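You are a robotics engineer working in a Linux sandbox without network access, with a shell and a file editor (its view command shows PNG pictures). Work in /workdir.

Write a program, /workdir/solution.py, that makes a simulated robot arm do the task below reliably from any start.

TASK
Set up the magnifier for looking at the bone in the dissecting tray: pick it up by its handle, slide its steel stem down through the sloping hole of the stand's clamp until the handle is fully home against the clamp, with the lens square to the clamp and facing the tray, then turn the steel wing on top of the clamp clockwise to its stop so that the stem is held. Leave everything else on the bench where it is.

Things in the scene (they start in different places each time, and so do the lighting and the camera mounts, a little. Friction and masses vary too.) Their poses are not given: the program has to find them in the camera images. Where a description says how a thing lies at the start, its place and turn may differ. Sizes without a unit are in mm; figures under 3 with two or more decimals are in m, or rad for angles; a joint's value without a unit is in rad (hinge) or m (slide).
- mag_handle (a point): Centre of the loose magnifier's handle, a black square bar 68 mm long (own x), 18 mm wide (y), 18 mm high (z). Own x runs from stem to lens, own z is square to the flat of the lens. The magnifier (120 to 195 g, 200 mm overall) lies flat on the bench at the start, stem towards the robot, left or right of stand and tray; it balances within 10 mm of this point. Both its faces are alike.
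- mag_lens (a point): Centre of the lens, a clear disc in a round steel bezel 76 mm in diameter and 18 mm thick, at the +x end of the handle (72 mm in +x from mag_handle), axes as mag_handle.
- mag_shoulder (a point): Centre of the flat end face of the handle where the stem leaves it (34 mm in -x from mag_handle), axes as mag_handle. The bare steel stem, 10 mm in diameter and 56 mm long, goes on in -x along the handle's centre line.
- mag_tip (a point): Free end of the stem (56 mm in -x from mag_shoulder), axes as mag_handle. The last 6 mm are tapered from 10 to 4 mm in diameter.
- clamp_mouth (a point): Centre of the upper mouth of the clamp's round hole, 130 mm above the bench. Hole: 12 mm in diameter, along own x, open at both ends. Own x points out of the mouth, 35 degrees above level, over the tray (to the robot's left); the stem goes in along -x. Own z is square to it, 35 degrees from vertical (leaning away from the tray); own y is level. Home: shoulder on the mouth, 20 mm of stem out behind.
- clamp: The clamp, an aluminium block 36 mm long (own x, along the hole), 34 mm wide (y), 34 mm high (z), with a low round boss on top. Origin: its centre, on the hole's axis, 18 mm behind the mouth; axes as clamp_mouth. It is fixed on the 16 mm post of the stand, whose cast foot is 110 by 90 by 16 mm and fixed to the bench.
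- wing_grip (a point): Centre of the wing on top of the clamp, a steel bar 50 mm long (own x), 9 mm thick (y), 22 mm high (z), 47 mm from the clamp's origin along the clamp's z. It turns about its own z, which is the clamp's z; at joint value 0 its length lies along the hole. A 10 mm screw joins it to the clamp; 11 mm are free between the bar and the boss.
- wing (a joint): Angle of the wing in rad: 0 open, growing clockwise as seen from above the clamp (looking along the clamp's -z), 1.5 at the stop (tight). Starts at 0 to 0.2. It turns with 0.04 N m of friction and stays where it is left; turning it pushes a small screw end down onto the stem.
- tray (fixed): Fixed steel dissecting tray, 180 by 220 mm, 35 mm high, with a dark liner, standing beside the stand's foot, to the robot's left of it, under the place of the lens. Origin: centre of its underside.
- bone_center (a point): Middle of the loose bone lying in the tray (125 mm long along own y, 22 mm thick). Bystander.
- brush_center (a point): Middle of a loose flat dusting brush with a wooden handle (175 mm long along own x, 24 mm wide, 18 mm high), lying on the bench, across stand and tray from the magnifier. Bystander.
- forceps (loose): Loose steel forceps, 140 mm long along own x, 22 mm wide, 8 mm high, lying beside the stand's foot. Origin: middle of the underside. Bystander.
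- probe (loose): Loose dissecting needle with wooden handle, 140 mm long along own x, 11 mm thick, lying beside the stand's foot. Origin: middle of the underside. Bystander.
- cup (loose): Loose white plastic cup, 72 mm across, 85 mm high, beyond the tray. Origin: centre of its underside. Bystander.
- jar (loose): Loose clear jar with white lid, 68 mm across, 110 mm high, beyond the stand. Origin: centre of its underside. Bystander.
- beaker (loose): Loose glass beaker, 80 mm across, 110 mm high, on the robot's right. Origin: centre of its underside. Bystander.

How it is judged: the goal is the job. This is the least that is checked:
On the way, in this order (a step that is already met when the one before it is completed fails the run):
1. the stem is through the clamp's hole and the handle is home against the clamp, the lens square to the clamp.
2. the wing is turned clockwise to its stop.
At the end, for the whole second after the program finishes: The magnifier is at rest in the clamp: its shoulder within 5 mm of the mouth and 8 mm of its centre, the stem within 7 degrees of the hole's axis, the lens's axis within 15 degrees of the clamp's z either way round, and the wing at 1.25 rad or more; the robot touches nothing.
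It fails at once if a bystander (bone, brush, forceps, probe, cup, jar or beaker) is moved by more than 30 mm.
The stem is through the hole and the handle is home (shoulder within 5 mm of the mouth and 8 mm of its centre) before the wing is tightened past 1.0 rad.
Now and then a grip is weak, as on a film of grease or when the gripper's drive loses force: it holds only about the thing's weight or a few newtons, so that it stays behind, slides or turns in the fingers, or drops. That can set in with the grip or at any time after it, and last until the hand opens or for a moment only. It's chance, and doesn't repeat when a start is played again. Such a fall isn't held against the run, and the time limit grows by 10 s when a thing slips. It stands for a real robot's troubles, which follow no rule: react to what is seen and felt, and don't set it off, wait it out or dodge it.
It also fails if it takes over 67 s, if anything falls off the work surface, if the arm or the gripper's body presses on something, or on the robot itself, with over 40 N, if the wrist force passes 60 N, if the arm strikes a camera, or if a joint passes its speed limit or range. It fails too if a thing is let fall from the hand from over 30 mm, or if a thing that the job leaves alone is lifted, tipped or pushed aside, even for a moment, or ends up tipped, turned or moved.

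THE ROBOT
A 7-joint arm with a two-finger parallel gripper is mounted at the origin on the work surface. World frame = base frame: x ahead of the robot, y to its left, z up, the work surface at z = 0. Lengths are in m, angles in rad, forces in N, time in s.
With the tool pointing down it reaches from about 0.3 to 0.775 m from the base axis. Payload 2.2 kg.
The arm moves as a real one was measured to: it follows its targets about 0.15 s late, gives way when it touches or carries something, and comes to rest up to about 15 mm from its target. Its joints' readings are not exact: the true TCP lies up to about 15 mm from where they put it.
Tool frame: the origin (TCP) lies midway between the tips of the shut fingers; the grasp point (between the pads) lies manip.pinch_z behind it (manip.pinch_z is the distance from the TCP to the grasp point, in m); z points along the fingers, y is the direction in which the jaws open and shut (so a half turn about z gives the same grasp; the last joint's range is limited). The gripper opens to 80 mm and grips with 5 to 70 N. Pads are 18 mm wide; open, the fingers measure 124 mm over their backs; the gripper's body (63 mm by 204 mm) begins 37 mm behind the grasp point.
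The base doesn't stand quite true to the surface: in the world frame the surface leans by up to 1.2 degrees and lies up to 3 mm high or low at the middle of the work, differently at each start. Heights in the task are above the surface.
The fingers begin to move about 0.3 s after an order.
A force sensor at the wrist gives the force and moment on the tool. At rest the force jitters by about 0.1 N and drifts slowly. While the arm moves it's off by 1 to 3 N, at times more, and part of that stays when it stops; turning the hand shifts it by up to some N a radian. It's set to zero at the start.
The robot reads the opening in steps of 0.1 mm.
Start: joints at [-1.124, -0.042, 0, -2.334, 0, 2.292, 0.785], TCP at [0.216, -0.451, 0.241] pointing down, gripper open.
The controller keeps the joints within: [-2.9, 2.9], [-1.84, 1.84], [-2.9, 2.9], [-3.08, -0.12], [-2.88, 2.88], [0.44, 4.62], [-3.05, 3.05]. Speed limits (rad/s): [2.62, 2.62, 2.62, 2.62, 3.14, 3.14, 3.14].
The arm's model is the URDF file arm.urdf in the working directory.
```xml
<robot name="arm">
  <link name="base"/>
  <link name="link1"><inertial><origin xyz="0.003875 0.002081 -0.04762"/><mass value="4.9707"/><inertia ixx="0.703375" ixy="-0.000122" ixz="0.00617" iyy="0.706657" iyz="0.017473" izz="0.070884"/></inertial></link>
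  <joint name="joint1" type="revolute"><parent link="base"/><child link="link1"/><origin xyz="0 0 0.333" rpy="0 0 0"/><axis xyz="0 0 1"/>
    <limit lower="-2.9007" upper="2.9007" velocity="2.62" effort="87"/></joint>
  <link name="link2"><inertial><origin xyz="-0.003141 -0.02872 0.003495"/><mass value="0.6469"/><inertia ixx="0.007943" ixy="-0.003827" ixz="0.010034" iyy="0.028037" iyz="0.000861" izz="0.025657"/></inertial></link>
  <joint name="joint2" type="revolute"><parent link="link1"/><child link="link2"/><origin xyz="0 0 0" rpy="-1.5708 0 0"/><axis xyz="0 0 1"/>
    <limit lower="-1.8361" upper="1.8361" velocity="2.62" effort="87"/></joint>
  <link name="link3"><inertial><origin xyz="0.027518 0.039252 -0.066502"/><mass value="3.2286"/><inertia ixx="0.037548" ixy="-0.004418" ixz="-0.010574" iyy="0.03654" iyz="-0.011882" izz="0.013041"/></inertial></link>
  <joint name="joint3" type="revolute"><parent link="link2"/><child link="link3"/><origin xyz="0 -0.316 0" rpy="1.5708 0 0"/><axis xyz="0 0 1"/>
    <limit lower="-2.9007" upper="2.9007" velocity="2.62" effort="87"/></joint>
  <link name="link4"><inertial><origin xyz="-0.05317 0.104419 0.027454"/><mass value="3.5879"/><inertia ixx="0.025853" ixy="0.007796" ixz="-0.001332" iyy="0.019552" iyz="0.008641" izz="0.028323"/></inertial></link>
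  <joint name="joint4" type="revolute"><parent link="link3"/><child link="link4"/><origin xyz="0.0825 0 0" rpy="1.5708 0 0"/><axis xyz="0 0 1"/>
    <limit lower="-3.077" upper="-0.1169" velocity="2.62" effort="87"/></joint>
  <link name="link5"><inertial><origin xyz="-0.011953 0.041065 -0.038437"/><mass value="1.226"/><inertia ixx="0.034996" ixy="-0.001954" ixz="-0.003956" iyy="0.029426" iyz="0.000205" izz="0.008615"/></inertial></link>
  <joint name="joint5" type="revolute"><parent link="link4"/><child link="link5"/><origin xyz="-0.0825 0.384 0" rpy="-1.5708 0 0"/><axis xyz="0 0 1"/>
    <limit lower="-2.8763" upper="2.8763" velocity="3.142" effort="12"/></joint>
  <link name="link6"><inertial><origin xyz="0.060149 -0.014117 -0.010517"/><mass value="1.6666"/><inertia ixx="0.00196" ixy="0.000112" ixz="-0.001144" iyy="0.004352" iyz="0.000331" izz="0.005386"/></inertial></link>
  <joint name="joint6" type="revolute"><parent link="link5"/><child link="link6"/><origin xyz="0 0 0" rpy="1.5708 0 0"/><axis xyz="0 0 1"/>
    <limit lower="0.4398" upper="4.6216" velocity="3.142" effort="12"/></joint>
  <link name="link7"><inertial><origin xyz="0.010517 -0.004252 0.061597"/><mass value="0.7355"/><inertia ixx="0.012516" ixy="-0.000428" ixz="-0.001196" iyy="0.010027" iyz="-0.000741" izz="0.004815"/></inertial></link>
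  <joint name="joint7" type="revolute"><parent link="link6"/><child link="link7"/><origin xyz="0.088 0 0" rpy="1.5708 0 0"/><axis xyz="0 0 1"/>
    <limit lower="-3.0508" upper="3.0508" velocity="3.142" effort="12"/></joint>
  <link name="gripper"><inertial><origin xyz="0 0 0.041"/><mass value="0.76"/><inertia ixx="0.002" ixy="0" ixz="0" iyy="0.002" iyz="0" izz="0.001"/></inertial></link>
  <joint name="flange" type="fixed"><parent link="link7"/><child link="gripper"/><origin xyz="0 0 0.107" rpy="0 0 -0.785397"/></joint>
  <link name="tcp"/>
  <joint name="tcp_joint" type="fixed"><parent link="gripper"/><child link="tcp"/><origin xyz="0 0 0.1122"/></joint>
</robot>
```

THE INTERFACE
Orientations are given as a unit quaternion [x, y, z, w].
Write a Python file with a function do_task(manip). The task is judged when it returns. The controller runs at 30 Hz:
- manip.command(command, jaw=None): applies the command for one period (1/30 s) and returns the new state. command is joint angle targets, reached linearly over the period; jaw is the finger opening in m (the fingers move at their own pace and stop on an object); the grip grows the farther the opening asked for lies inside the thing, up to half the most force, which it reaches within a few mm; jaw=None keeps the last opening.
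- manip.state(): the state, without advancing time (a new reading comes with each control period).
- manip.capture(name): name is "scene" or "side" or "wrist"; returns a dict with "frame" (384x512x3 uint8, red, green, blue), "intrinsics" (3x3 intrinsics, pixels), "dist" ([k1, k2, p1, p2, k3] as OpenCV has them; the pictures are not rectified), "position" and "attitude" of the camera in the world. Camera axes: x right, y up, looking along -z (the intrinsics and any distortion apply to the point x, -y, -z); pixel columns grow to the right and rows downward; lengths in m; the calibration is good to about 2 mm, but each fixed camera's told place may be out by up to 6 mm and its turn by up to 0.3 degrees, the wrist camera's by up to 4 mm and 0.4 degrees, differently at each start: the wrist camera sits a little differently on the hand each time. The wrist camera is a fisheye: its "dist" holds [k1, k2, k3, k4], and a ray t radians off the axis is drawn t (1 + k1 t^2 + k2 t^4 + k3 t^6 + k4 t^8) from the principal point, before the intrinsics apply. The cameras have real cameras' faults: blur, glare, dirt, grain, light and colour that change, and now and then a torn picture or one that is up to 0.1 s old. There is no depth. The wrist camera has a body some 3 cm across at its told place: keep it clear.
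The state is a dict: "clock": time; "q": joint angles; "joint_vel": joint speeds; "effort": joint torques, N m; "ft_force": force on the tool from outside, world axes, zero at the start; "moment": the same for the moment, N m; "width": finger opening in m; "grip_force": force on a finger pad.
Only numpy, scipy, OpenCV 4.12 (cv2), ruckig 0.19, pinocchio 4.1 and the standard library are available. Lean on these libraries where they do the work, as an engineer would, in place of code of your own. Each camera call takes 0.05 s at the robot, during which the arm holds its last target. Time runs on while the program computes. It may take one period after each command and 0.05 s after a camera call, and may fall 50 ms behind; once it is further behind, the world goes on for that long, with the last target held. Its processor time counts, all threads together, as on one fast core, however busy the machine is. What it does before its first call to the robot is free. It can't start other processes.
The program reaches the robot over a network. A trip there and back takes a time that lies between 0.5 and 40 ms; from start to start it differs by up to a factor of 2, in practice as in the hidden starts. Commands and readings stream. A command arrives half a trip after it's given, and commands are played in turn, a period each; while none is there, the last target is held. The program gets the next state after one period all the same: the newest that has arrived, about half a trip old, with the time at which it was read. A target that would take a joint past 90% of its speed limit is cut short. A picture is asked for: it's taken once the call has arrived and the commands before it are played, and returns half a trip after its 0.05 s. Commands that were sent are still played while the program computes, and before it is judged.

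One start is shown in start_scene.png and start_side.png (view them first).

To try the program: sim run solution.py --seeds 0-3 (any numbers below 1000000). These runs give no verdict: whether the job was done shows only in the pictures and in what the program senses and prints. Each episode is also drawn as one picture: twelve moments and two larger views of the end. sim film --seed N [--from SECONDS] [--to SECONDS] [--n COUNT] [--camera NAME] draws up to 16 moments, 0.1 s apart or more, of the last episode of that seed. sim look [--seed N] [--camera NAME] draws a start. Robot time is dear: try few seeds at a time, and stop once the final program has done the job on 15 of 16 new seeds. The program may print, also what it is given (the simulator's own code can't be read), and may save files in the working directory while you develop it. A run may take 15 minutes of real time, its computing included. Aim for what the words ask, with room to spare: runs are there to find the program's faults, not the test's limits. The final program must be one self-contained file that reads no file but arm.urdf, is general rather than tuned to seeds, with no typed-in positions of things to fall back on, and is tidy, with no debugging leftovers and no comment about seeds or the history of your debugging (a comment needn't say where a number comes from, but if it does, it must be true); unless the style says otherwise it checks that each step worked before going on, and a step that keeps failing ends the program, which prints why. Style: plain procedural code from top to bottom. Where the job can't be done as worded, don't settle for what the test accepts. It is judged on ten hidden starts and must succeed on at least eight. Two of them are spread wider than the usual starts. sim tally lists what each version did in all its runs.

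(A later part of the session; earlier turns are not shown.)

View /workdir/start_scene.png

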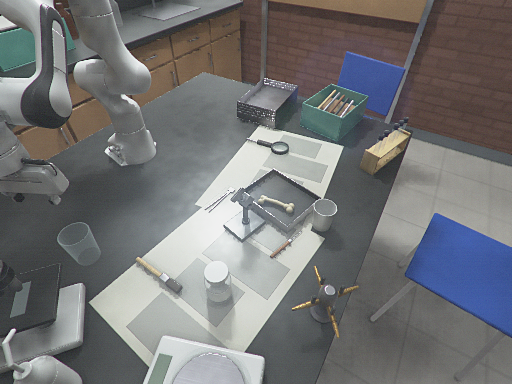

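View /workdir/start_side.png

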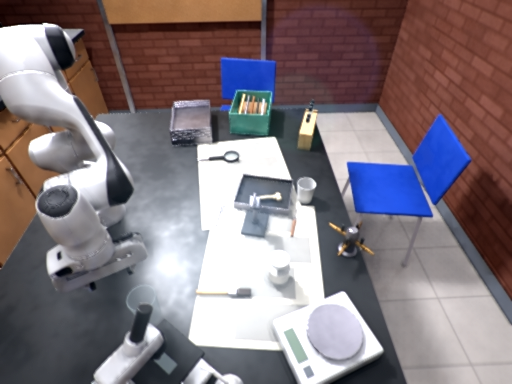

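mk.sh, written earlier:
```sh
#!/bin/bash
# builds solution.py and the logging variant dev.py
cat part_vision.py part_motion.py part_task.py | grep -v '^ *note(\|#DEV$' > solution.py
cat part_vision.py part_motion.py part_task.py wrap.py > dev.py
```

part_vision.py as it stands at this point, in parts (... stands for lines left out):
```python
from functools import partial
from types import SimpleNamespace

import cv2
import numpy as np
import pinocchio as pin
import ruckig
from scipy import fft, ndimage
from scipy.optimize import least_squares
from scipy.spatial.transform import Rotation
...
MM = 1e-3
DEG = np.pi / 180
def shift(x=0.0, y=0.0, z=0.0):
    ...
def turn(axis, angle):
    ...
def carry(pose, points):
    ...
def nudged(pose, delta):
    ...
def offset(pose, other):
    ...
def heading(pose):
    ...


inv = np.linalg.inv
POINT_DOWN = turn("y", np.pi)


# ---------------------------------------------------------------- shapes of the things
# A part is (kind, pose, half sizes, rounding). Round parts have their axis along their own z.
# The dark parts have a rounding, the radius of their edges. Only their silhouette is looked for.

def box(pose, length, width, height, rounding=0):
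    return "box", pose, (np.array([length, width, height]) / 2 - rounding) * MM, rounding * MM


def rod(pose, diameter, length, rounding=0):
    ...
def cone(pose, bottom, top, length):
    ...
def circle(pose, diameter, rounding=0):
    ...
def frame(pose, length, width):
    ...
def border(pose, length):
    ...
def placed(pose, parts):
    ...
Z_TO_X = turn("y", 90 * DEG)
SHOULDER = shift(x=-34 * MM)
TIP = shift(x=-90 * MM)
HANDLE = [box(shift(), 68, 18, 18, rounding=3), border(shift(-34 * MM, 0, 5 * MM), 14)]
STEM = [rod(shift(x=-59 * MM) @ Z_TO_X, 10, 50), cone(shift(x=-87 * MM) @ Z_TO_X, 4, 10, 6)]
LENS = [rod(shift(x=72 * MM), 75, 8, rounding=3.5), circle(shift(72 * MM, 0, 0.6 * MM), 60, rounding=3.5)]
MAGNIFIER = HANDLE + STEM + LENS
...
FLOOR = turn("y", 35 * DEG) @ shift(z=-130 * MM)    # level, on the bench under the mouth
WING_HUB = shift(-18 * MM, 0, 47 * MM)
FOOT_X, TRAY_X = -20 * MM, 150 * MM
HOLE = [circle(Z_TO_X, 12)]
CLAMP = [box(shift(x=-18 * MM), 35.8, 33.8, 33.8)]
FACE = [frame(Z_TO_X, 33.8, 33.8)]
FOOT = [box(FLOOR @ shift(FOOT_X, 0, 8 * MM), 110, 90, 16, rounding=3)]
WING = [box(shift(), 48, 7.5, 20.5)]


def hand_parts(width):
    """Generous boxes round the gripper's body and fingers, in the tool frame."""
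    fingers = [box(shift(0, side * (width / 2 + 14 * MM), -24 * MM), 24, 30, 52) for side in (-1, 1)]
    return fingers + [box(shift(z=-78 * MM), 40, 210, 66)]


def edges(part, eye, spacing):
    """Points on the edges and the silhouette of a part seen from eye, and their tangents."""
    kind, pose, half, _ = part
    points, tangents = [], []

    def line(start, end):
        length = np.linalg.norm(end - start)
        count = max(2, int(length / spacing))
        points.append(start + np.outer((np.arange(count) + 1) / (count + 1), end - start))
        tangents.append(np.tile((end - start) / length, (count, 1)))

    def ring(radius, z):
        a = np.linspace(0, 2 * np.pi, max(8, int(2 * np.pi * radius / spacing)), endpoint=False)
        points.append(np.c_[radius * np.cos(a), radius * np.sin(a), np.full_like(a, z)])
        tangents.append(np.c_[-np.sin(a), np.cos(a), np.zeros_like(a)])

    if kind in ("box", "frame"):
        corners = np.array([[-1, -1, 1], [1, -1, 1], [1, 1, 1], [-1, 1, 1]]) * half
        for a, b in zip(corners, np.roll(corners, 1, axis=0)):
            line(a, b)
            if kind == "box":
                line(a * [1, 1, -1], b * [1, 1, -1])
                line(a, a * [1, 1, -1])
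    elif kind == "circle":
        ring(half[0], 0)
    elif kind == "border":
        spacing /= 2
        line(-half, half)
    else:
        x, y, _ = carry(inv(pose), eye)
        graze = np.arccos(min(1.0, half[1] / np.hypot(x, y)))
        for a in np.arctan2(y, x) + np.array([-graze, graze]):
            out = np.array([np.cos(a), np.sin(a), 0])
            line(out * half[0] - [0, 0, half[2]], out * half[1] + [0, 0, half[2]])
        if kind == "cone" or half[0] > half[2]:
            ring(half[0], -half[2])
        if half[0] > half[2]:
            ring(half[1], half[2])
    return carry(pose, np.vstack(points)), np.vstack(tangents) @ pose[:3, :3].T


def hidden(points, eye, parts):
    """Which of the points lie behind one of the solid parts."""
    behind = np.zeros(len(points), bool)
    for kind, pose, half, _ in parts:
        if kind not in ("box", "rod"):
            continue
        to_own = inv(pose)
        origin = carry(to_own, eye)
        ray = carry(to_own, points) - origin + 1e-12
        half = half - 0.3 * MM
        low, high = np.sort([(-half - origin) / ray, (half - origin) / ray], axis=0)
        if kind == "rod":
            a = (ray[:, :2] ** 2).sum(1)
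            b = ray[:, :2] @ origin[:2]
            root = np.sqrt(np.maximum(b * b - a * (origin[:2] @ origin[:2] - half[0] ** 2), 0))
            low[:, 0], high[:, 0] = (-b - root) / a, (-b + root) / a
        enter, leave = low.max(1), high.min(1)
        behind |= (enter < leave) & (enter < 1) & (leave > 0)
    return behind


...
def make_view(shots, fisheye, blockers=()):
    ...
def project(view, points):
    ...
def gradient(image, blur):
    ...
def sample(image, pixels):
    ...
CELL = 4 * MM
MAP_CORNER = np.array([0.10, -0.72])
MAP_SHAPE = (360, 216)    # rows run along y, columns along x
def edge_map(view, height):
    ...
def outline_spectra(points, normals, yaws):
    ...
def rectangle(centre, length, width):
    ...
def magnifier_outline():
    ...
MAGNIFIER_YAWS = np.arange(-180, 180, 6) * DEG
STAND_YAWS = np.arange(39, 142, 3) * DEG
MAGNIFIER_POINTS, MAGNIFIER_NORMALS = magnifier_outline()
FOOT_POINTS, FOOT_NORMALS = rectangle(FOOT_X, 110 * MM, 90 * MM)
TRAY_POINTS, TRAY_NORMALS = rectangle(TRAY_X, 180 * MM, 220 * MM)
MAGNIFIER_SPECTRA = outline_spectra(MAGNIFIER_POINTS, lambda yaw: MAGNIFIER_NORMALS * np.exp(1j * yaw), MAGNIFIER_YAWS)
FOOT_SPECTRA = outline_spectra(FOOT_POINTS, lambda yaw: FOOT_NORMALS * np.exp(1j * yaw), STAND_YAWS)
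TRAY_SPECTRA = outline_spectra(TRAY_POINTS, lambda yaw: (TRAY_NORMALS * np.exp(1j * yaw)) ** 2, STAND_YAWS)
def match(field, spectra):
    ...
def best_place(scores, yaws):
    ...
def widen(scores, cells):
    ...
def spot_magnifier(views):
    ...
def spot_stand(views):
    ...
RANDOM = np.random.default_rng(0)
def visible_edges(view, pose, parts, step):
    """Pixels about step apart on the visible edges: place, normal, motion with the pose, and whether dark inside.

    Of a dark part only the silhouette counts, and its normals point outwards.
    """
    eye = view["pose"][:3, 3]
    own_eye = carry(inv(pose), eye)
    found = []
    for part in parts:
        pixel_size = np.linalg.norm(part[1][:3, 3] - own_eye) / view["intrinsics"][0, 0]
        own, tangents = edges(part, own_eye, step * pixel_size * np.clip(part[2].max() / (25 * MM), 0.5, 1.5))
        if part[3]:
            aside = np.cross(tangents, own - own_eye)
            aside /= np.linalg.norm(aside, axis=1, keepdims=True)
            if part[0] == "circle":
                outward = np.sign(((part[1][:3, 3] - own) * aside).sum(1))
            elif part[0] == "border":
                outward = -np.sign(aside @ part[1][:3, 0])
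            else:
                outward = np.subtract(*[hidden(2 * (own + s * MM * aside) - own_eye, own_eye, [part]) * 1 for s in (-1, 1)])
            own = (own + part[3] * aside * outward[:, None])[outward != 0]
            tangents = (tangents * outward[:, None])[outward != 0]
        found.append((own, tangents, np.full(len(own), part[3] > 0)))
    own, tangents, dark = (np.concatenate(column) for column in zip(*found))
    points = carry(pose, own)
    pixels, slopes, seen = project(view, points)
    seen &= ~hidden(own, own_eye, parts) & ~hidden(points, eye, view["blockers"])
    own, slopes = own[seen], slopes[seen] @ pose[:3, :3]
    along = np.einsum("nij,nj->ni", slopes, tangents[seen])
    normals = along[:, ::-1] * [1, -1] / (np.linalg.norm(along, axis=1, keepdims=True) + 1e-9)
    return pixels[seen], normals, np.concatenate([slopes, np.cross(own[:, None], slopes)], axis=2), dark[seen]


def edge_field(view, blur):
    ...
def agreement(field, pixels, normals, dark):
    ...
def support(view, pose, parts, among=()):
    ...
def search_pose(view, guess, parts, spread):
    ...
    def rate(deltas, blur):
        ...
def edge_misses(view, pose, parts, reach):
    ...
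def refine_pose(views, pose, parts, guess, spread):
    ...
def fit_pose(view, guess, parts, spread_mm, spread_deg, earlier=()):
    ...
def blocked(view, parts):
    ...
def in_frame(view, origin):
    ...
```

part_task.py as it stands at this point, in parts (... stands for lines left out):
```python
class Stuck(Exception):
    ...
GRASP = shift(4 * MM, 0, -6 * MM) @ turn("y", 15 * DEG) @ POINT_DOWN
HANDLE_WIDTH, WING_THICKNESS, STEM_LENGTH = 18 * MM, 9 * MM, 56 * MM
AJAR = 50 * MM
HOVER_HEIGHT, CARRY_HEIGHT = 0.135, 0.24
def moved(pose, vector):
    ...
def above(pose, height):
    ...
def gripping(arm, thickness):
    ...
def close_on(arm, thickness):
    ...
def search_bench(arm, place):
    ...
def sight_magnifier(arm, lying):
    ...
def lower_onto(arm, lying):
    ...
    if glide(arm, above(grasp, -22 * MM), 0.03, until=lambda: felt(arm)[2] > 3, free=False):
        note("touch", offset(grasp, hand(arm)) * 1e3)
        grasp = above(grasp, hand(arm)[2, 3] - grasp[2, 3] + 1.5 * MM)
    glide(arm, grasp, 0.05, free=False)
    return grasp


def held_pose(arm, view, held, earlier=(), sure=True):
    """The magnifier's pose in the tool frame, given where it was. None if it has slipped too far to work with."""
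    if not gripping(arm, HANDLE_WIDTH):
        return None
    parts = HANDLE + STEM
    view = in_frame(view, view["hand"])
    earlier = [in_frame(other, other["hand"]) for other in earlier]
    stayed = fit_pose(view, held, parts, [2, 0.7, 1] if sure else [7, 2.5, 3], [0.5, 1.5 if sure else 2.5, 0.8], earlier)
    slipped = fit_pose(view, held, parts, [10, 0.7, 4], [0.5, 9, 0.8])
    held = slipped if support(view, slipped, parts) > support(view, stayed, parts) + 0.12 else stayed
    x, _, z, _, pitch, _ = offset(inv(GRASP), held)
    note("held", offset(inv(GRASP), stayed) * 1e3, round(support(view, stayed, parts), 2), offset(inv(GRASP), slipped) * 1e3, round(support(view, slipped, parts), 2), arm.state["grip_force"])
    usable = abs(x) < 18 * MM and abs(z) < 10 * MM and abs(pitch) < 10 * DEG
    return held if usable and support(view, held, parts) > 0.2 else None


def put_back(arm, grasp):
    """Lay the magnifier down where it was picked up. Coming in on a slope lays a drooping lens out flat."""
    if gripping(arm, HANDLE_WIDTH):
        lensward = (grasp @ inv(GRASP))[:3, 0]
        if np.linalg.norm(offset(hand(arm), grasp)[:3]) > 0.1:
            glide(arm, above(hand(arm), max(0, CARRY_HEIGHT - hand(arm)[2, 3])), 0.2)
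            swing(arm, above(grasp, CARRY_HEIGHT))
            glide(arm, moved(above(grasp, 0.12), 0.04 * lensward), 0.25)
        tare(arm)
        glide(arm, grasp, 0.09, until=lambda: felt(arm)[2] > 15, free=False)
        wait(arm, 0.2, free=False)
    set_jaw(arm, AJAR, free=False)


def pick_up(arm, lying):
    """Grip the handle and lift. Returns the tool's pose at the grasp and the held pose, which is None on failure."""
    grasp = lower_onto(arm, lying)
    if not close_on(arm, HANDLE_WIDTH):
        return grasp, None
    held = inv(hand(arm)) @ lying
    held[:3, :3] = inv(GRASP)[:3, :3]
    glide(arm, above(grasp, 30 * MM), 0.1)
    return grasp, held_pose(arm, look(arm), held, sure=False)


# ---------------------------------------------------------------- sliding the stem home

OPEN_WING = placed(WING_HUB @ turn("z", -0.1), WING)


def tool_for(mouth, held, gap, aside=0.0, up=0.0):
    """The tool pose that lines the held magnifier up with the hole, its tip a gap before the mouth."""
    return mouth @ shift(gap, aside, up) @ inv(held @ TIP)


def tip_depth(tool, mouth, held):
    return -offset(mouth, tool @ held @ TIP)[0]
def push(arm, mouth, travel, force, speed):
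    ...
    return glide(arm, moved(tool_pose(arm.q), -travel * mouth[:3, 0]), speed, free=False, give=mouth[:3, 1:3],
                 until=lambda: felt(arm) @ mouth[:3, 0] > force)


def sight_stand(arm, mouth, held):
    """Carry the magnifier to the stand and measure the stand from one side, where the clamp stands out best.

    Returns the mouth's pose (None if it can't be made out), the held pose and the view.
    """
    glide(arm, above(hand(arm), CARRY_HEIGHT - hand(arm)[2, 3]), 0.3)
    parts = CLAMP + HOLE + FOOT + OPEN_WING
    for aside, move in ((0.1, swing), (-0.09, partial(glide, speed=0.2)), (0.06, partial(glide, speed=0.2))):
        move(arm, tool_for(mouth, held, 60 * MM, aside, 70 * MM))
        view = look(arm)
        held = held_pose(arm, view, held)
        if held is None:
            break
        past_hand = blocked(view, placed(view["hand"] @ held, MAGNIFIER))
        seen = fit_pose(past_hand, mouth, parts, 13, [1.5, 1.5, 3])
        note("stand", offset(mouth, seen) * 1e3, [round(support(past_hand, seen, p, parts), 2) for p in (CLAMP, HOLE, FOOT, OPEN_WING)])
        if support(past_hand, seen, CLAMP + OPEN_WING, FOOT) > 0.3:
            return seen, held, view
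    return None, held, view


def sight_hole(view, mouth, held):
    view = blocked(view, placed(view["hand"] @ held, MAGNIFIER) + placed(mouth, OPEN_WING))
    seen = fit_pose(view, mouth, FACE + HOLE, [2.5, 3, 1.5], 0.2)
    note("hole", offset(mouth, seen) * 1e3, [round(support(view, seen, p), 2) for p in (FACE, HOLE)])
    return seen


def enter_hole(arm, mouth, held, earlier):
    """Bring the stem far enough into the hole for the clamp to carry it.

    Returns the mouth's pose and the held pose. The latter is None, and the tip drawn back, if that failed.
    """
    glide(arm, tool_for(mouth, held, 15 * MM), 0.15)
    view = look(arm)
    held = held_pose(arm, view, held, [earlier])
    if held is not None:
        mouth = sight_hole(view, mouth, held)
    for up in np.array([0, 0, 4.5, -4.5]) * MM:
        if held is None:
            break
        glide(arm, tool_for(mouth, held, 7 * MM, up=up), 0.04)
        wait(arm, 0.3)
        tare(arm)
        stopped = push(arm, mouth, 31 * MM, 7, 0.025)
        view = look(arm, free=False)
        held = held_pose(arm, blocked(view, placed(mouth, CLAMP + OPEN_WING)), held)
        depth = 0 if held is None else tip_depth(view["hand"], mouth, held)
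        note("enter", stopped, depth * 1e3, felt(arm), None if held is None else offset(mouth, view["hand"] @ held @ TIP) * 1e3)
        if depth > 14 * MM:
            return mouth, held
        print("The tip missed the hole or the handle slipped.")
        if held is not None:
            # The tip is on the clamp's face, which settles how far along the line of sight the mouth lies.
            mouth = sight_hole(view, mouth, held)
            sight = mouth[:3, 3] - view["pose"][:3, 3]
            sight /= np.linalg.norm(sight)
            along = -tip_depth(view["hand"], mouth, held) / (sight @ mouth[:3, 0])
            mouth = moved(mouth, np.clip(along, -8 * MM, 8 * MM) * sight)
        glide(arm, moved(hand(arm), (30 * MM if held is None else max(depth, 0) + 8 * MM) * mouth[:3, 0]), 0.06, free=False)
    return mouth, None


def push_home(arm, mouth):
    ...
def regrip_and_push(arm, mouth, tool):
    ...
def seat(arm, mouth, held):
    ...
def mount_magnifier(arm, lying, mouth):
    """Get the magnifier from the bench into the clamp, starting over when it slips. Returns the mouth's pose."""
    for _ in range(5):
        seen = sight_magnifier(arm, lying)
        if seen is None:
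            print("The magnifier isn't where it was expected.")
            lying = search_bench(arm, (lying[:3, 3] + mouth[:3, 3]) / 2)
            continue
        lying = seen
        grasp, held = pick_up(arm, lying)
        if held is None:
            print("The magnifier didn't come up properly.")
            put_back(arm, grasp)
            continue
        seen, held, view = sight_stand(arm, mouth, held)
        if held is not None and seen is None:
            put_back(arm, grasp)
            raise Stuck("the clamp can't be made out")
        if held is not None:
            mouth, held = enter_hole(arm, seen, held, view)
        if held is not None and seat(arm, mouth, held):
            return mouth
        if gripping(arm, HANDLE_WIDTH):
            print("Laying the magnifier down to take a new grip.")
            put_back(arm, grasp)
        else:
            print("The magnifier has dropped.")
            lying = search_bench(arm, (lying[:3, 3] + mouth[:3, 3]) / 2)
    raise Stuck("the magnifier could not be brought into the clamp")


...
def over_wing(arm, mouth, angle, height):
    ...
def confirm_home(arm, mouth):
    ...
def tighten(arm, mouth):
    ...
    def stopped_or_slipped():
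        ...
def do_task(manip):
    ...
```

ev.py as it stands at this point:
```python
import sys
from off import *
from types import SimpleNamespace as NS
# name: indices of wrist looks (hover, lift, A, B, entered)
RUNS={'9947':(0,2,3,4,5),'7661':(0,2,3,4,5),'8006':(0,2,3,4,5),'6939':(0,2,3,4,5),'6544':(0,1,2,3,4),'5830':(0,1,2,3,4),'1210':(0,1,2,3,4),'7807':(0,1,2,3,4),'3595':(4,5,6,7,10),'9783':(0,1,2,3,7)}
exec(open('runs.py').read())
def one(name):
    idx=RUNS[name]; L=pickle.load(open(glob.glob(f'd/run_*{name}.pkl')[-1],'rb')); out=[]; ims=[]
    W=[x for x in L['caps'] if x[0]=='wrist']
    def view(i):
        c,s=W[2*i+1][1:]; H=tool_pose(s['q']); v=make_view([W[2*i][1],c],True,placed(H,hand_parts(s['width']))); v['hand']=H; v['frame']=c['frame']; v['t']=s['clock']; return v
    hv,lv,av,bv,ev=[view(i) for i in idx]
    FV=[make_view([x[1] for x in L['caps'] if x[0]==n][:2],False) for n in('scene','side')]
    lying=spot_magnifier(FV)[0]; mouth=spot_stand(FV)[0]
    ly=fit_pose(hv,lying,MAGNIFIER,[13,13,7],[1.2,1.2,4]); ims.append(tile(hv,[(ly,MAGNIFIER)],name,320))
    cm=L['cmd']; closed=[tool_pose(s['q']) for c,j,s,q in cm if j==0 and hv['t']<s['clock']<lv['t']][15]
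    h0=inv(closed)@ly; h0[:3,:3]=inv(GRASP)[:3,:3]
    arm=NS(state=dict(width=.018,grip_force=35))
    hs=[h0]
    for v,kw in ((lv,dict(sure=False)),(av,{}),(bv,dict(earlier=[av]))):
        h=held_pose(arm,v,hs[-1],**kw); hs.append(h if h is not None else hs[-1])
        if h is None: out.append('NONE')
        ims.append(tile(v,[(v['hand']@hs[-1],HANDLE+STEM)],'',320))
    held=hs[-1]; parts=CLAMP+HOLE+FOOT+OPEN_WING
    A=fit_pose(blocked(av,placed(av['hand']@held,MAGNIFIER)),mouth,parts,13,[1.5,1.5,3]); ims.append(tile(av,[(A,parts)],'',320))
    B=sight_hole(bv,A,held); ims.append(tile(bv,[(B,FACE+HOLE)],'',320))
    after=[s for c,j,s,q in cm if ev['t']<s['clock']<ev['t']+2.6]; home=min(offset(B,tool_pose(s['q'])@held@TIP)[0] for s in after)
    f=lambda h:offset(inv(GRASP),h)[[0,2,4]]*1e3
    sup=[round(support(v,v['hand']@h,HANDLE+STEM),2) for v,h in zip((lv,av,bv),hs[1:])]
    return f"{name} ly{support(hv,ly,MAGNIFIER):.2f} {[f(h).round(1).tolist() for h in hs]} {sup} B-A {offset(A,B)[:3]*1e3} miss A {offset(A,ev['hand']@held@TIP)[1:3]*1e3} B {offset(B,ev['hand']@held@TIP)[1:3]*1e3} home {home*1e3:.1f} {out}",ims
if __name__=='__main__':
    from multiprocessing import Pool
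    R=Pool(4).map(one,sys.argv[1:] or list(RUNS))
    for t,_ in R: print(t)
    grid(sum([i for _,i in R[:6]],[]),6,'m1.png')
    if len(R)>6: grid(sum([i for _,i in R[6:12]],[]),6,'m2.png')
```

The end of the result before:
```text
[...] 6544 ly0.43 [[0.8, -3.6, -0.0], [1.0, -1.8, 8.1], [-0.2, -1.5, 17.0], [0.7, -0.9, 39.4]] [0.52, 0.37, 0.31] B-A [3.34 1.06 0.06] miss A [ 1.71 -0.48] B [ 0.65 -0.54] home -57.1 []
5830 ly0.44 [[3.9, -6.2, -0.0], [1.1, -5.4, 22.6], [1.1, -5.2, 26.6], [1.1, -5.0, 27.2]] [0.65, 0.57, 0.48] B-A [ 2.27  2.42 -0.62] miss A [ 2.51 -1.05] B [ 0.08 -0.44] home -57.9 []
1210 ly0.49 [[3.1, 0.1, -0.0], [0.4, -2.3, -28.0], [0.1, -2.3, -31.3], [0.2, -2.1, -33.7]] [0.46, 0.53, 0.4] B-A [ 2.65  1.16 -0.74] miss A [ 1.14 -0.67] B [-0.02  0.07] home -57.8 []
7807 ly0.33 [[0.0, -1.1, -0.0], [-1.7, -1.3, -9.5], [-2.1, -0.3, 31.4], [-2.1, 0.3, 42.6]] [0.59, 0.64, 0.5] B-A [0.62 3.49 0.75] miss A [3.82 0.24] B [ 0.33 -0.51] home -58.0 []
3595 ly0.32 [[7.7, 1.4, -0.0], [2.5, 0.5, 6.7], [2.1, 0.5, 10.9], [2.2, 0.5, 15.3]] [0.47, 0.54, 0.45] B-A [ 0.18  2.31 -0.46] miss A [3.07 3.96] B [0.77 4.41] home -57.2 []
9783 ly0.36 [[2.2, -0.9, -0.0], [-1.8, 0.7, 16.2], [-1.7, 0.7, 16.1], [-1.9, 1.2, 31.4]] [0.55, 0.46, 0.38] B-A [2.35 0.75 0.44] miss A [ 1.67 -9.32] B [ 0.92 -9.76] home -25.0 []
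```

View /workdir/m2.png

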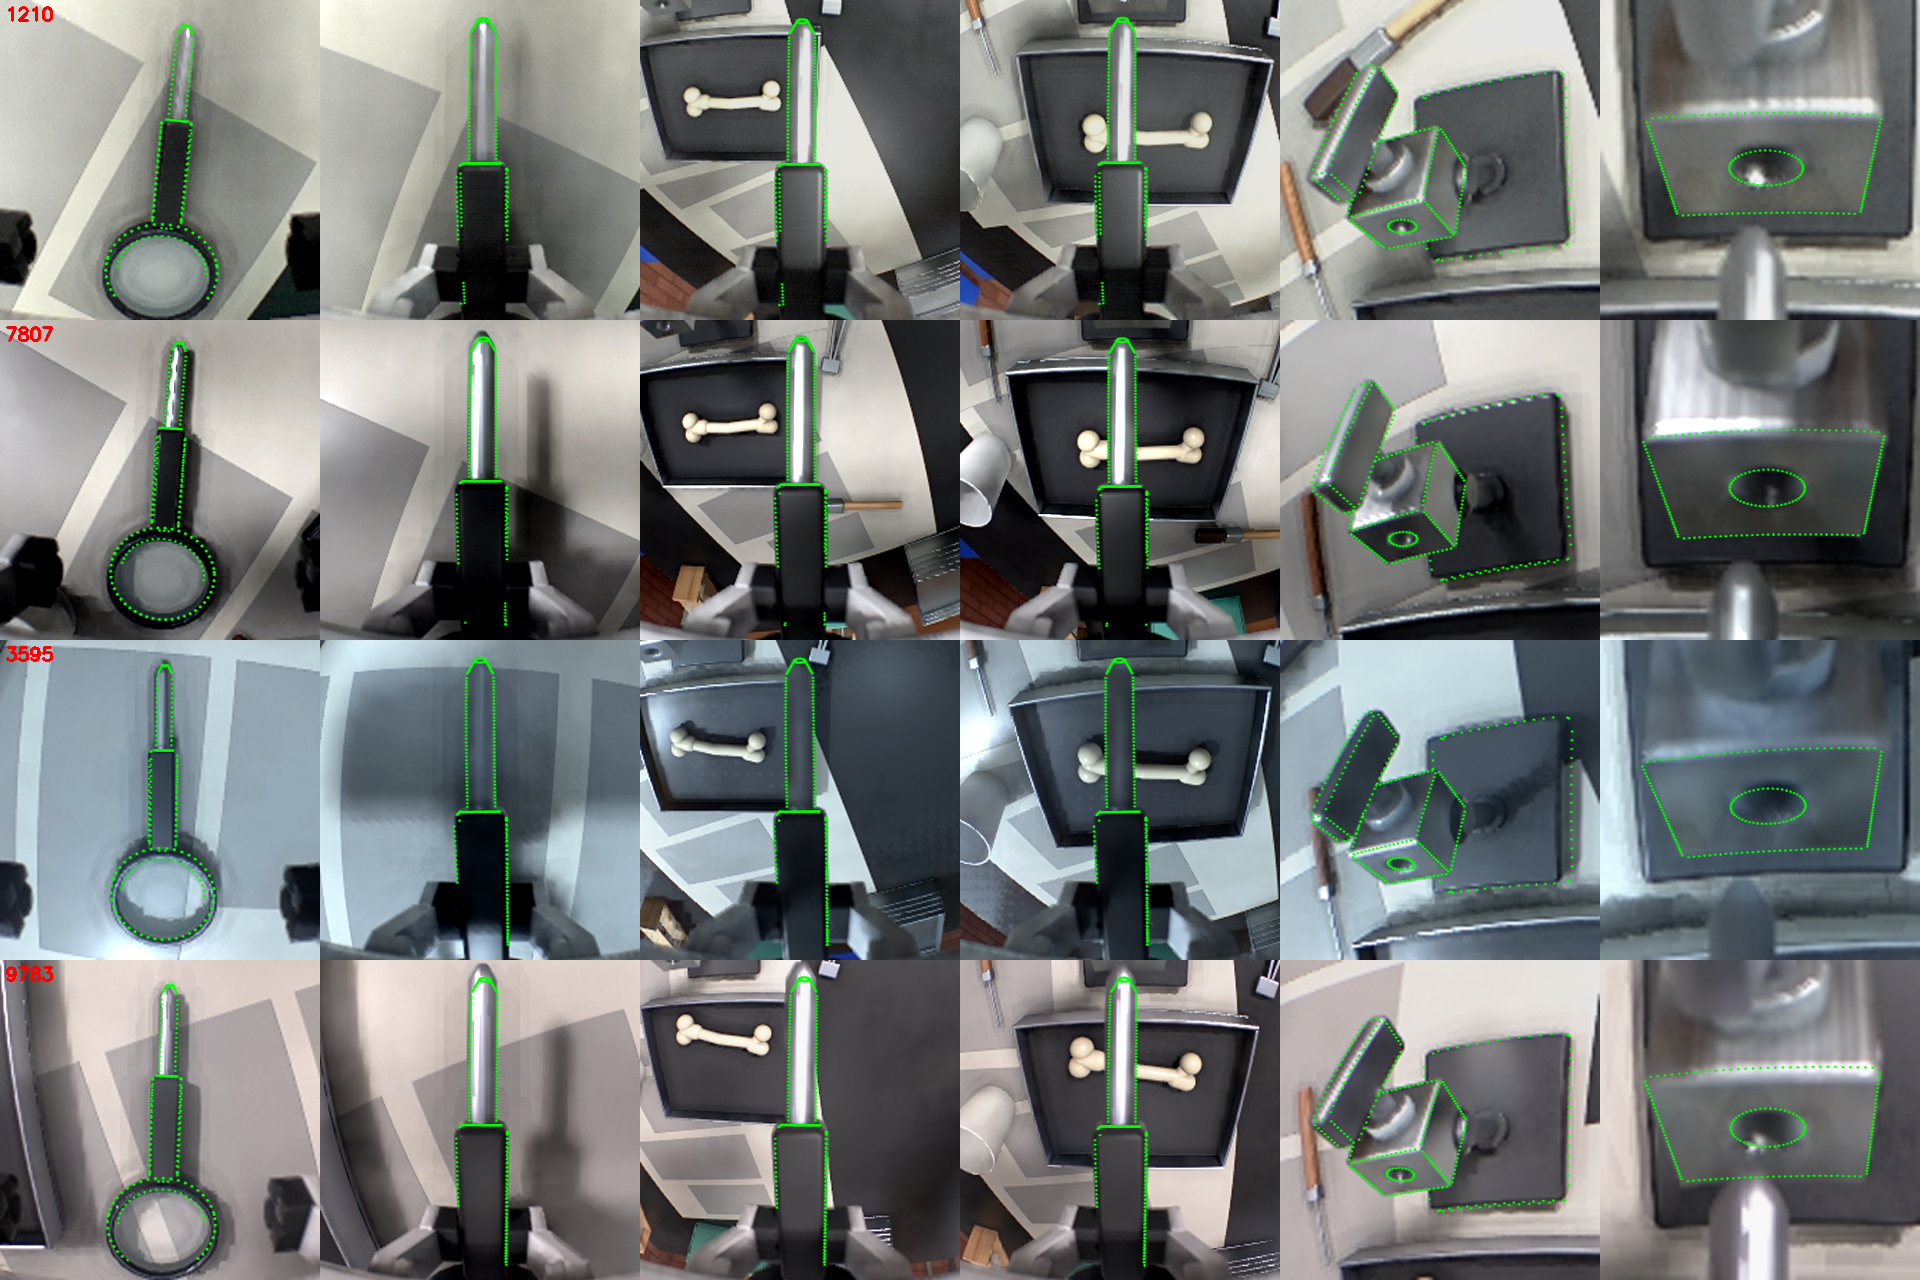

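```bash
cd /workdir; cat > t9.py <<'EOF'
from ev import *
P=HANDLE+STEM; ims=[]
for name in ['9783','7807','3595','1210','9947']:
    idx=RUNS[name]; L=pickle.load(open(glob.glob(f'd/run_*{name}.pkl')[-1],'rb')); W=[x for x in L['caps'] if x[0]=='wrist']
    for i in idx[1:4]:
        c,s=W[2*i+1][1:]; H=tool_pose(s['q']); v=make_view([W[2*i][1],c],True,placed(H,hand_parts(s['width']))); v['frame']=c['frame']; v=in_frame(v,H)
        h=fit_pose(v,inv(GRASP),P,[7,2.5,3],[.5,2.5,.8]); row=[]
        for p in range(-12,16,2):
            g=h.copy(); g[:3,:3]=(inv(GRASP)@turn('y',p*DEG))[:3,:3]
            f=fit_pose(v,g,P,[2,.5,2],[.3,.1,.4]); row.append((support(v,f,P),support(v,f,STEM[1:],STEM[:1]),support(v,f,STEM[:1]),support(v,f,HANDLE)))
            if name=='9783' and p in(0,6,10,12): ims.append(tile(v,[(f,P)],str(p)))
        print(name,i);print((np.array(row).T*100).astype(int))
grid(ims,4,'m1.png')
EOF
OMP_NUM_THREADS=1 python3 t9.py
```

View /workdir/m1.png

```text
9783 1
[[52 53 53 54 53 54 53 53 49 50 55 56 54 46]
 [ 0 -1 -1  0 -1  0  3 12 16 18 45 46 41 39]
 [79 79 79 78 78 77 72 66 53 56 62 61 59 53]
 [51 53 53 54 54 55 56 56 55 54 53 54 53 43]]
9783 2
[[45 46 46 47 46 45 44 43 42 45 47 46 44 41]
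 [18 22 24 24 21 14 13 16 18 34 53 53 50 47]
 [76 76 76 75 75 75 75 74 72 64 59 60 61 60]
 [36 37 37 38 37 37 36 33 32 36 37 36 33 28]]
9783 3
[[40 41 41 40 40 39 38 38 40 40 39 35 31 30]
 [15 18 19 12 12 14 14 20 32 43 37 11  0  3]
 [61 60 58 56 54 52 49 49 48 45 48 47 44 40]
 [36 37 37 38 39 39 38 37 37 36 34 33 32 32]]
7807 1
[[56 56 58 57 60 59 57 62 62 59 53 50 48 45]
 [ 4  0  6  9 12 21 27 44 48 32  1  0  0  0]
 [87 86 86 85 77 70 62 69 71 72 68 63 58 50]
 [52 53 55 54 64 64 62 62 59 57 57 55 55 54]]
7807 2
[[56 58 60 59 61 62 65 65 60 54 52 51 48 44]
 [-3  2  8 18 19 28 52 48 25  0  0  0  0  0]
 [81 80 79 79 79 78 78 77 75 71 68 64 59 50]
 [57 60 62 59 62 61 60 61 60 59 57 56 55 53]]
7807 3
[[45 47 48 48 49 50 49 49 45 38 37 34 30 28]
 [-2  5  6 17 21 32 36 34 18  2  5  0 -5 -2]
 [56 55 52 50 49 48 48 48 48 39 35 30 23 14]
 [52 55 57 56 57 57 54 54 52 49 49 47 46 47]]
3595 5
[[39 39 39 38 39 40 45 46 43 39 36 35 33 31]
 [-2 -1  0  0  3  7 32 36 25  6  1  0  0  0]
 [22 20 18 18 20 24 30 31 31 31 27 24 20 16]
 [57 58 59 59 59 57 56 55 53 51 50 49 48 47]]
3595 6
[[49 48 47 47 50 51 53 53 51 50 48 46 43 40]
 [ 6  4  3  5 15 13 13 14  2  3  1 -1 -2 -6]
 [37 36 36 40 44 49 55 56 55 52 48 43 36 32]
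 [65 65 64 62 62 61 60 60 60 60 59 59 58 57]]
3595 7
[[ 37  39  39  40  42  42  43  42  41  37  35  33  32  30]
 [  7   6   5   6   4   2   7   4   2 -10  -5  -5  -2   2]
 [ 15  18  20  26  34  39  41  39  37  33  27  22  17  11]
 [ 55  56  57  57  56  54  52  52  51  50  49  49  49  48]]
1210 1
[[38 40 42 44 44 45 45 41 37 35 30 28 26 25]
 [-4 -5 -3  8  9 23 32 21  1 11  0  0  0  0]
 [42 46 47 49 49 49 48 46 43 31 22 17 16 15]
 [48 49 51 51 50 48 45 43 42 45 48 46 44 42]]
1210 2
[[45 45 48 50 54 52 49 45 44 42 41 39 36 34]
 [15  9 14 18 39 39 24  0  1  0  0  1  0  0]
 [57 57 56 53 54 52 51 50 51 48 48 47 46 41]
 [47 48 52 56 58 55 54 53 50 48 46 43 40 38]]
1210 3
[[36 37 38 40 41 39 34 31 29 28 25 21 28 26]
 [ 1 -5 -1 16 31 27  6  3  1  5  4  2 21 17]
 [49 51 51 52 49 49 48 45 40 34 29 24 19 19]
 [39 41 41 41 40 37 34 31 29 29 28 24 34 33]]
9947 2
[[40 40 40 42 43 45 45 45 45 46 46 44 42 38]
 [-4 -3  2 11 11  5  5  3  3 13 17 16 11  0]
 [39 40 39 42 47 61 64 66 67 66 64 62 60 55]
 [53 53 52 50 48 44 44 44 43 42 41 41 40 39]]
9947 3
[[47 46 49 54 59 64 64 61 58 59 60 60 59 37]
 [ 6  4  8 19 19 40 40 34 24 27 28 30 27 34]
 [47 43 45 57 70 77 75 71 68 69 70 69 69 56]
 [58 60 62 61 60 61 61 61 61 61 63 63 61 19]]
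9947 4
[[34 39 45 47 48 47 47 46 40 39 38 31 31 17]
 [17 -6 12 21 16 16 21 18  5 17 15 -2 -6 16]
 [27 31 45 51 59 60 58 56 49 42 40 32 34 20]
 [43 58 54 50 48 47 47 47 46 44 44 44 45 13]]
```

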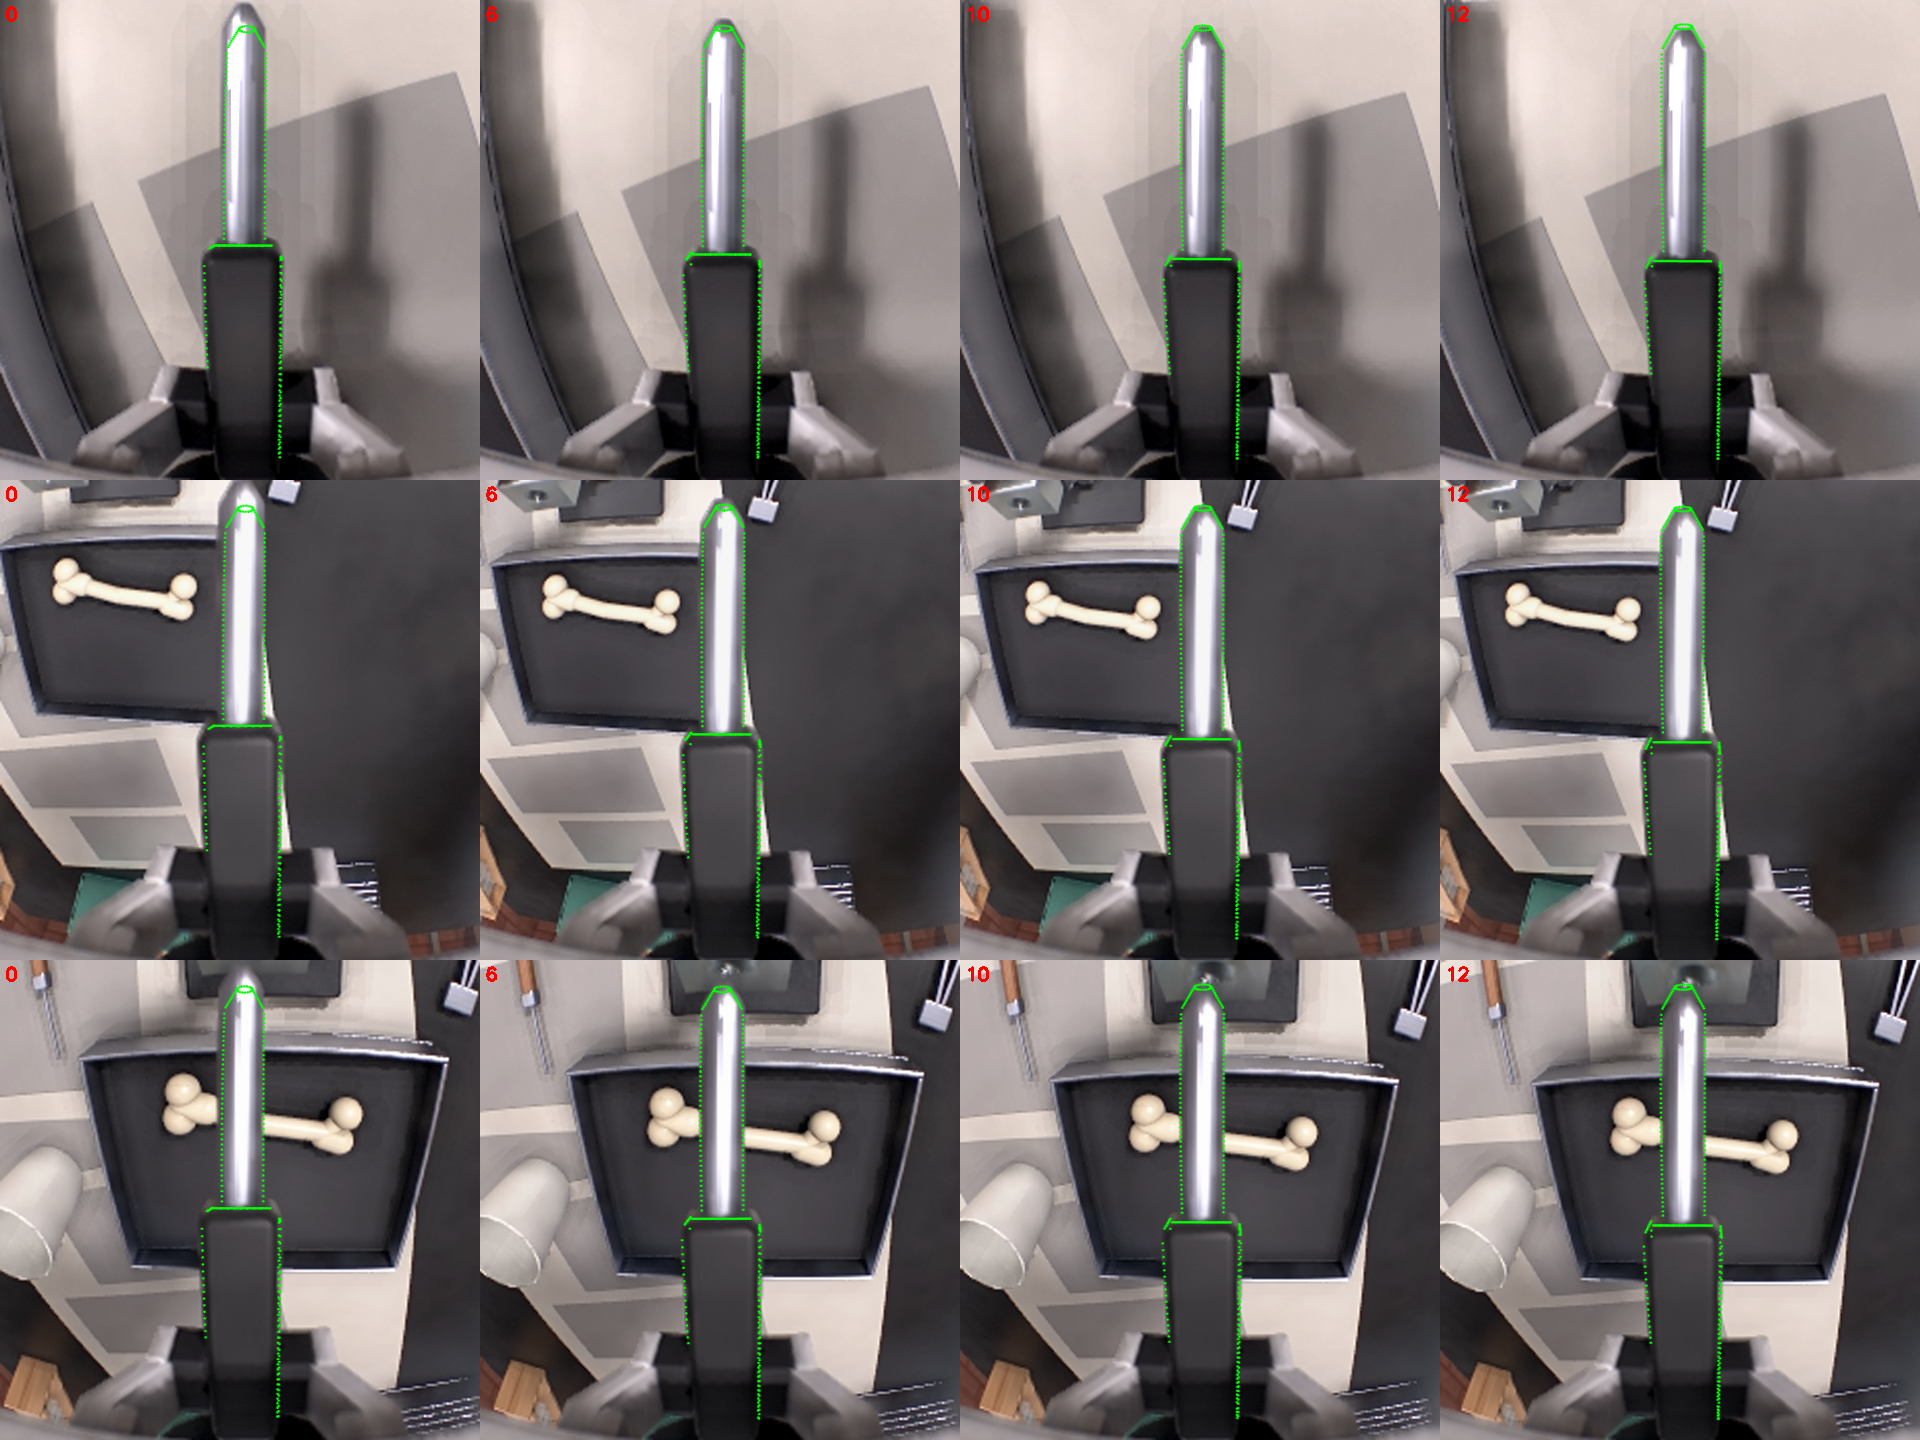

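```bash
cd /workdir; python3 - <<'EOF'
s=open('part_vision.py').read()
a=s.index('# A part is'); b=s.index('Z_TO_X =')
s=s[:a]+'''# Round parts have their axis along their own z. The dark parts have a rounding, the radius of their edges:
# of these only the silhouette is looked for, dark inside. The weight says how densely a part's edges are sampled.
Part = namedtuple("Part", "kind pose half rounding weight")


def box(pose, length, width, height, rounding=0, weight=1):
    return Part("box", pose, (np.array([length, width, height]) / 2 - rounding) * MM, rounding * MM, weight)


def rod(pose, diameter, length, rounding=0, weight=1):
    return Part("rod", pose, (np.array([diameter, diameter, length]) / 2 - rounding) * MM, rounding * MM, weight)


def cone(pose, bottom, top, length, weight=1):
    return Part("cone", pose, np.array([bottom, top, length]) / 2 * MM, 0, weight)


def circle(pose, diameter, rounding=0, weight=1):
    """A round opening."""
    return Part("circle", pose, np.array([diameter / 2 + rounding] * 2 + [0]) * MM, rounding * MM, weight)


def square(pose, side, weight=1):
    return Part("square", pose, np.array([side, side, 0]) / 2 * MM, 0, weight)


def border(pose, length, rounding=0, weight=1):
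    """A line along own y. If it has a rounding, its +x side is the dark one."""
    return Part("border", pose, np.array([0, length, 0]) / 2 * MM, rounding * MM, weight)


def placed(pose, parts):
    return [part._replace(pose=pose @ part.pose) for part in parts]


Z_TO_X = turn("y", 90 * DEG)
SHOULDER = shift(x=-34 * MM)
TIP = shift(x=-90 * MM)
HANDLE = [box(shift(), 68, 18, 18, rounding=3, weight=0.7), border(shift(-33.5 * MM, 0, 5 * MM), 14, rounding=0.5, weight=3)]
STEM = [rod(shift(x=-59 * MM) @ Z_TO_X, 10, 50, weight=0.5), cone(shift(x=-87 * MM) @ Z_TO_X, 4, 10, 6, weight=4),
        border(shift(-90.3 * MM), 3, weight=6)]
LENS = [rod(shift(x=72 * MM), 75, 8, rounding=3.5, weight=0.7), circle(shift(72 * MM, 0, 0.6 * MM), 60, rounding=3.5, weight=0.7)]
MAGNIFIER = HANDLE + STEM + LENS

# The stand's parts are given in the frame of the clamp's mouth.
FLOOR = turn("y", 35 * DEG) @ shift(z=-130 * MM)    # level, on the bench under the mouth
WING_HUB = shift(-18 * MM, 0, 47 * MM)
FOOT_X, TRAY_X = -20 * MM, 150 * MM                 # the centres of foot and tray along the floor's x
HOLE = [circle(Z_TO_X, 12, weight=2)]
FACE = [square(Z_TO_X, 33.8, weight=1.5)]
CLAMP = [box(shift(x=-18 * MM), 35.8, 33.8, 33.8, weight=1.4)]
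FOOT = [box(FLOOR @ shift(FOOT_X, 0, 8 * MM), 110, 90, 16, rounding=3, weight=0.7)]
OPEN_WING = [box(WING_HUB @ turn("z", -0.1), 48, 7.5, 20.5)]


'''+s[s.index('def hand_parts'):]
s=s.replace("from functools","from collections import namedtuple\nfrom functools")
s=s.replace("kind, pose, half, _ = part","kind, pose, half = part[:3]").replace("for kind, pose, half, _ in parts","for kind, pose, half, *_ in parts").replace('("box", "frame")','("box", "square")').replace("        spacing /= 2\n","")
s=s.replace('''        if kind == "cone" or half[0] > half[2]:
            ring(half[0], -half[2])
        if half[0] > half[2]:
''','''        if half[0] > half[2]:
            ring(half[0], -half[2])
''')
s=s.replace("step * pixel_size * np.clip(part[2].max() / (25 * MM), 0.5, 1.5)","step * pixel_size / part.weight")
s=s.replace("part[0]","part.kind").replace("part[1]","part.pose").replace("part[3]","part.rounding")
open('part_vision.py','w').write(s)

s=open('part_task.py').read()
a=s.index('def held_pose'); b=s.index('def put_back')
s=s[:a]+'''def held_pose(arm, view, held):
    """The magnifier's pose in the tool frame, given where it was. None if it has slipped too far to work with.

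    As long as it hasn't slipped, all views of it since it was gripped count together.
    """
    if not gripping(arm, HANDLE_WIDTH):
        return None
    parts = HANDLE + STEM
    view = in_frame(view, view["hand"])
    spread = ([1.5, 0.7, 1], [0.3, 1.2, 0.7]) if arm.held_views else ([7, 2.5, 3], [0.3, 2.5, 0.8])
    stayed = fit_pose(view, held, parts, *spread, arm.held_views)
    slipped = fit_pose(view, stayed, parts, [10, 0.5, 3], [0.3, 9, 0.5])
    note("held", offset(inv(GRASP), stayed) * 1e3, round(support(view, stayed, parts), 2), offset(inv(GRASP), slipped) * 1e3, round(support(view, slipped, parts), 2), arm.state["grip_force"])
    held = stayed
    if support(view, slipped, parts) > support(view, stayed, parts) + 0.1:
        held, arm.held_views = slipped, []
    arm.held_views.append(view)
    x, _, z, _, pitch, _ = offset(inv(GRASP), held)
    usable = abs(x) < 18 * MM and abs(z) < 10 * MM and abs(pitch) < 12 * DEG
    return held if usable and support(view, held, parts) > 0.15 else None


'''+s[b:]
s=s.replace("OPEN_WING = placed(WING_HUB @ turn(\"z\", -0.1), WING)\n\n\n","")
s=s.replace("held_pose(arm, look(arm), held, sure=False)","held_pose(arm, look(arm), held)").replace("    glide(arm, above(grasp, 30 * MM), 0.1)\n","    arm.held_views = []\n    glide(arm, above(grasp, 70 * MM), 0.12)\n")
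s=s.replace("held_pose(arm, view, held, [earlier])","held_pose(arm, view, held)").replace("def enter_hole(arm, mouth, held, earlier)","def enter_hole(arm, mouth, held)").replace("enter_hole(arm, seen, held, view)","enter_hole(arm, seen, held)")
s=s.replace("seen, held, view = sight_stand","seen, held = sight_stand").replace("return seen, held, view","return seen, held").replace("return None, held, view","return None, held").replace("(None if it can't be made out), the held pose and the view.","(None if it can't be made out) and the held pose.")
open('part_task.py','w').write(s)
s=open('ev.py').read()
s=s.replace("grip_force=35))","grip_force=35),held_views=[])").replace("dict(sure=False)","{}").replace("dict(earlier=[av])","{}")
open('ev.py','w').write(s)
EOF
./mk.sh; OMP_NUM_THREADS=1 python3 ev.py
```

```text
9947 ly0.47 [[12.0, 1.8, -0.0], [13.2, 0.9, -10.0], [13.2, 0.7, -13.9], [13.1, 0.6, -14.7]] [0.45, 0.74, 0.52] B-A [ 3.29  2.05 -0.28] miss A [2.84 2.17] B [0.8  2.46] home -55.7 []
7661 ly0.52 [[-0.8, 0.6, -0.0], [1.1, 0.5, 13.0], [1.3, 0.6, 20.5], [1.3, 0.5, 24.7]] [0.63, 0.7, 0.49] B-A [-0.88  3.68  0.52] miss A [3.19 0.13] B [-0.49 -0.38] home -56.5 []
8006 ly0.37 [[0.0, -2.9, -0.0], [-2.2, -0.3, 43.2], [-2.2, -0.2, 46.4], [-2.2, -0.0, 48.3]] [0.54, 0.63, 0.51] B-A [ 0.76  3.11 -0.66] miss A [3.69 1.64] B [0.58 2.29] home -57.1 []
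6939 ly0.51 [[-1.1, -3.0, -0.0], [-4.4, -4.0, -0.3], [-4.6, -4.0, -0.9], [-4.6, -4.0, -2.2]] [0.73, 0.6, 0.37] B-A [ 0.36  2.1  -1.02] miss A [-10.09  -3.91] B [-12.19  -2.89] home -4.4 []
6544 ly0.42 [[0.8, -4.1, -0.0], [1.0, -2.5, 7.4], [0.5, -1.8, 28.5], [0.5, -1.1, 43.6]] [0.52, 0.38, 0.28] B-A [3.31 1.08 0.08] miss A [ 1.58 -0.38] B [ 0.5  -0.46] home -57.1 []
5830 ly0.41 [[4.0, -7.4, -0.0], [0.9, -5.8, 34.7], [1.0, -5.7, 36.9], [1.1, -5.6, 37.3]] [0.69, 0.53, 0.49] B-A [ 6.23  1.6  -0.71] miss A [ 2.56 -0.71] B [0.96 0.01] home -61.8 []
1210 ly0.48 [[2.3, 1.3, -0.0], [0.4, -0.9, -33.0], [0.1, -1.0, -36.2], [0.1, -1.1, -35.7]] [0.5, 0.57, 0.4] B-A [ 2.77  1.24 -0.74] miss A [1.19 0.24] B [-0.05  0.96] home -57.8 []
7807 ly0.30 [[0.0, -1.2, -0.0], [-2.2, 0.9, 32.3], [-2.2, 1.2, 35.8], [-2.1, 1.4, 35.2]] [0.69, 0.7, 0.53] B-A [0.58 3.63 0.73] miss A [4.01 1.18] B [0.38 0.45] home -57.9 []
3595 ly0.32 [[7.3, 1.5, -0.0], [2.5, 0.8, 10.3], [2.2, 0.7, 11.6], [2.3, 0.5, 14.0]] [0.53, 0.53, 0.44] B-A [ 0.21  2.37 -0.5 ] miss A [3.12 3.97] B [0.75 4.47] home -57.0 []
9783 ly0.34 [[2.4, -1.6, -0.0], [-3.3, 3.3, 108.8], [-3.1, 3.4, 120.6], [-3.0, 3.3, 126.2]] [0.59, 0.5, 0.45] B-A [ 3.28  0.96 -0.65] miss A [1.61 1.77] B [0.65 2.42] home -25.6 []
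```

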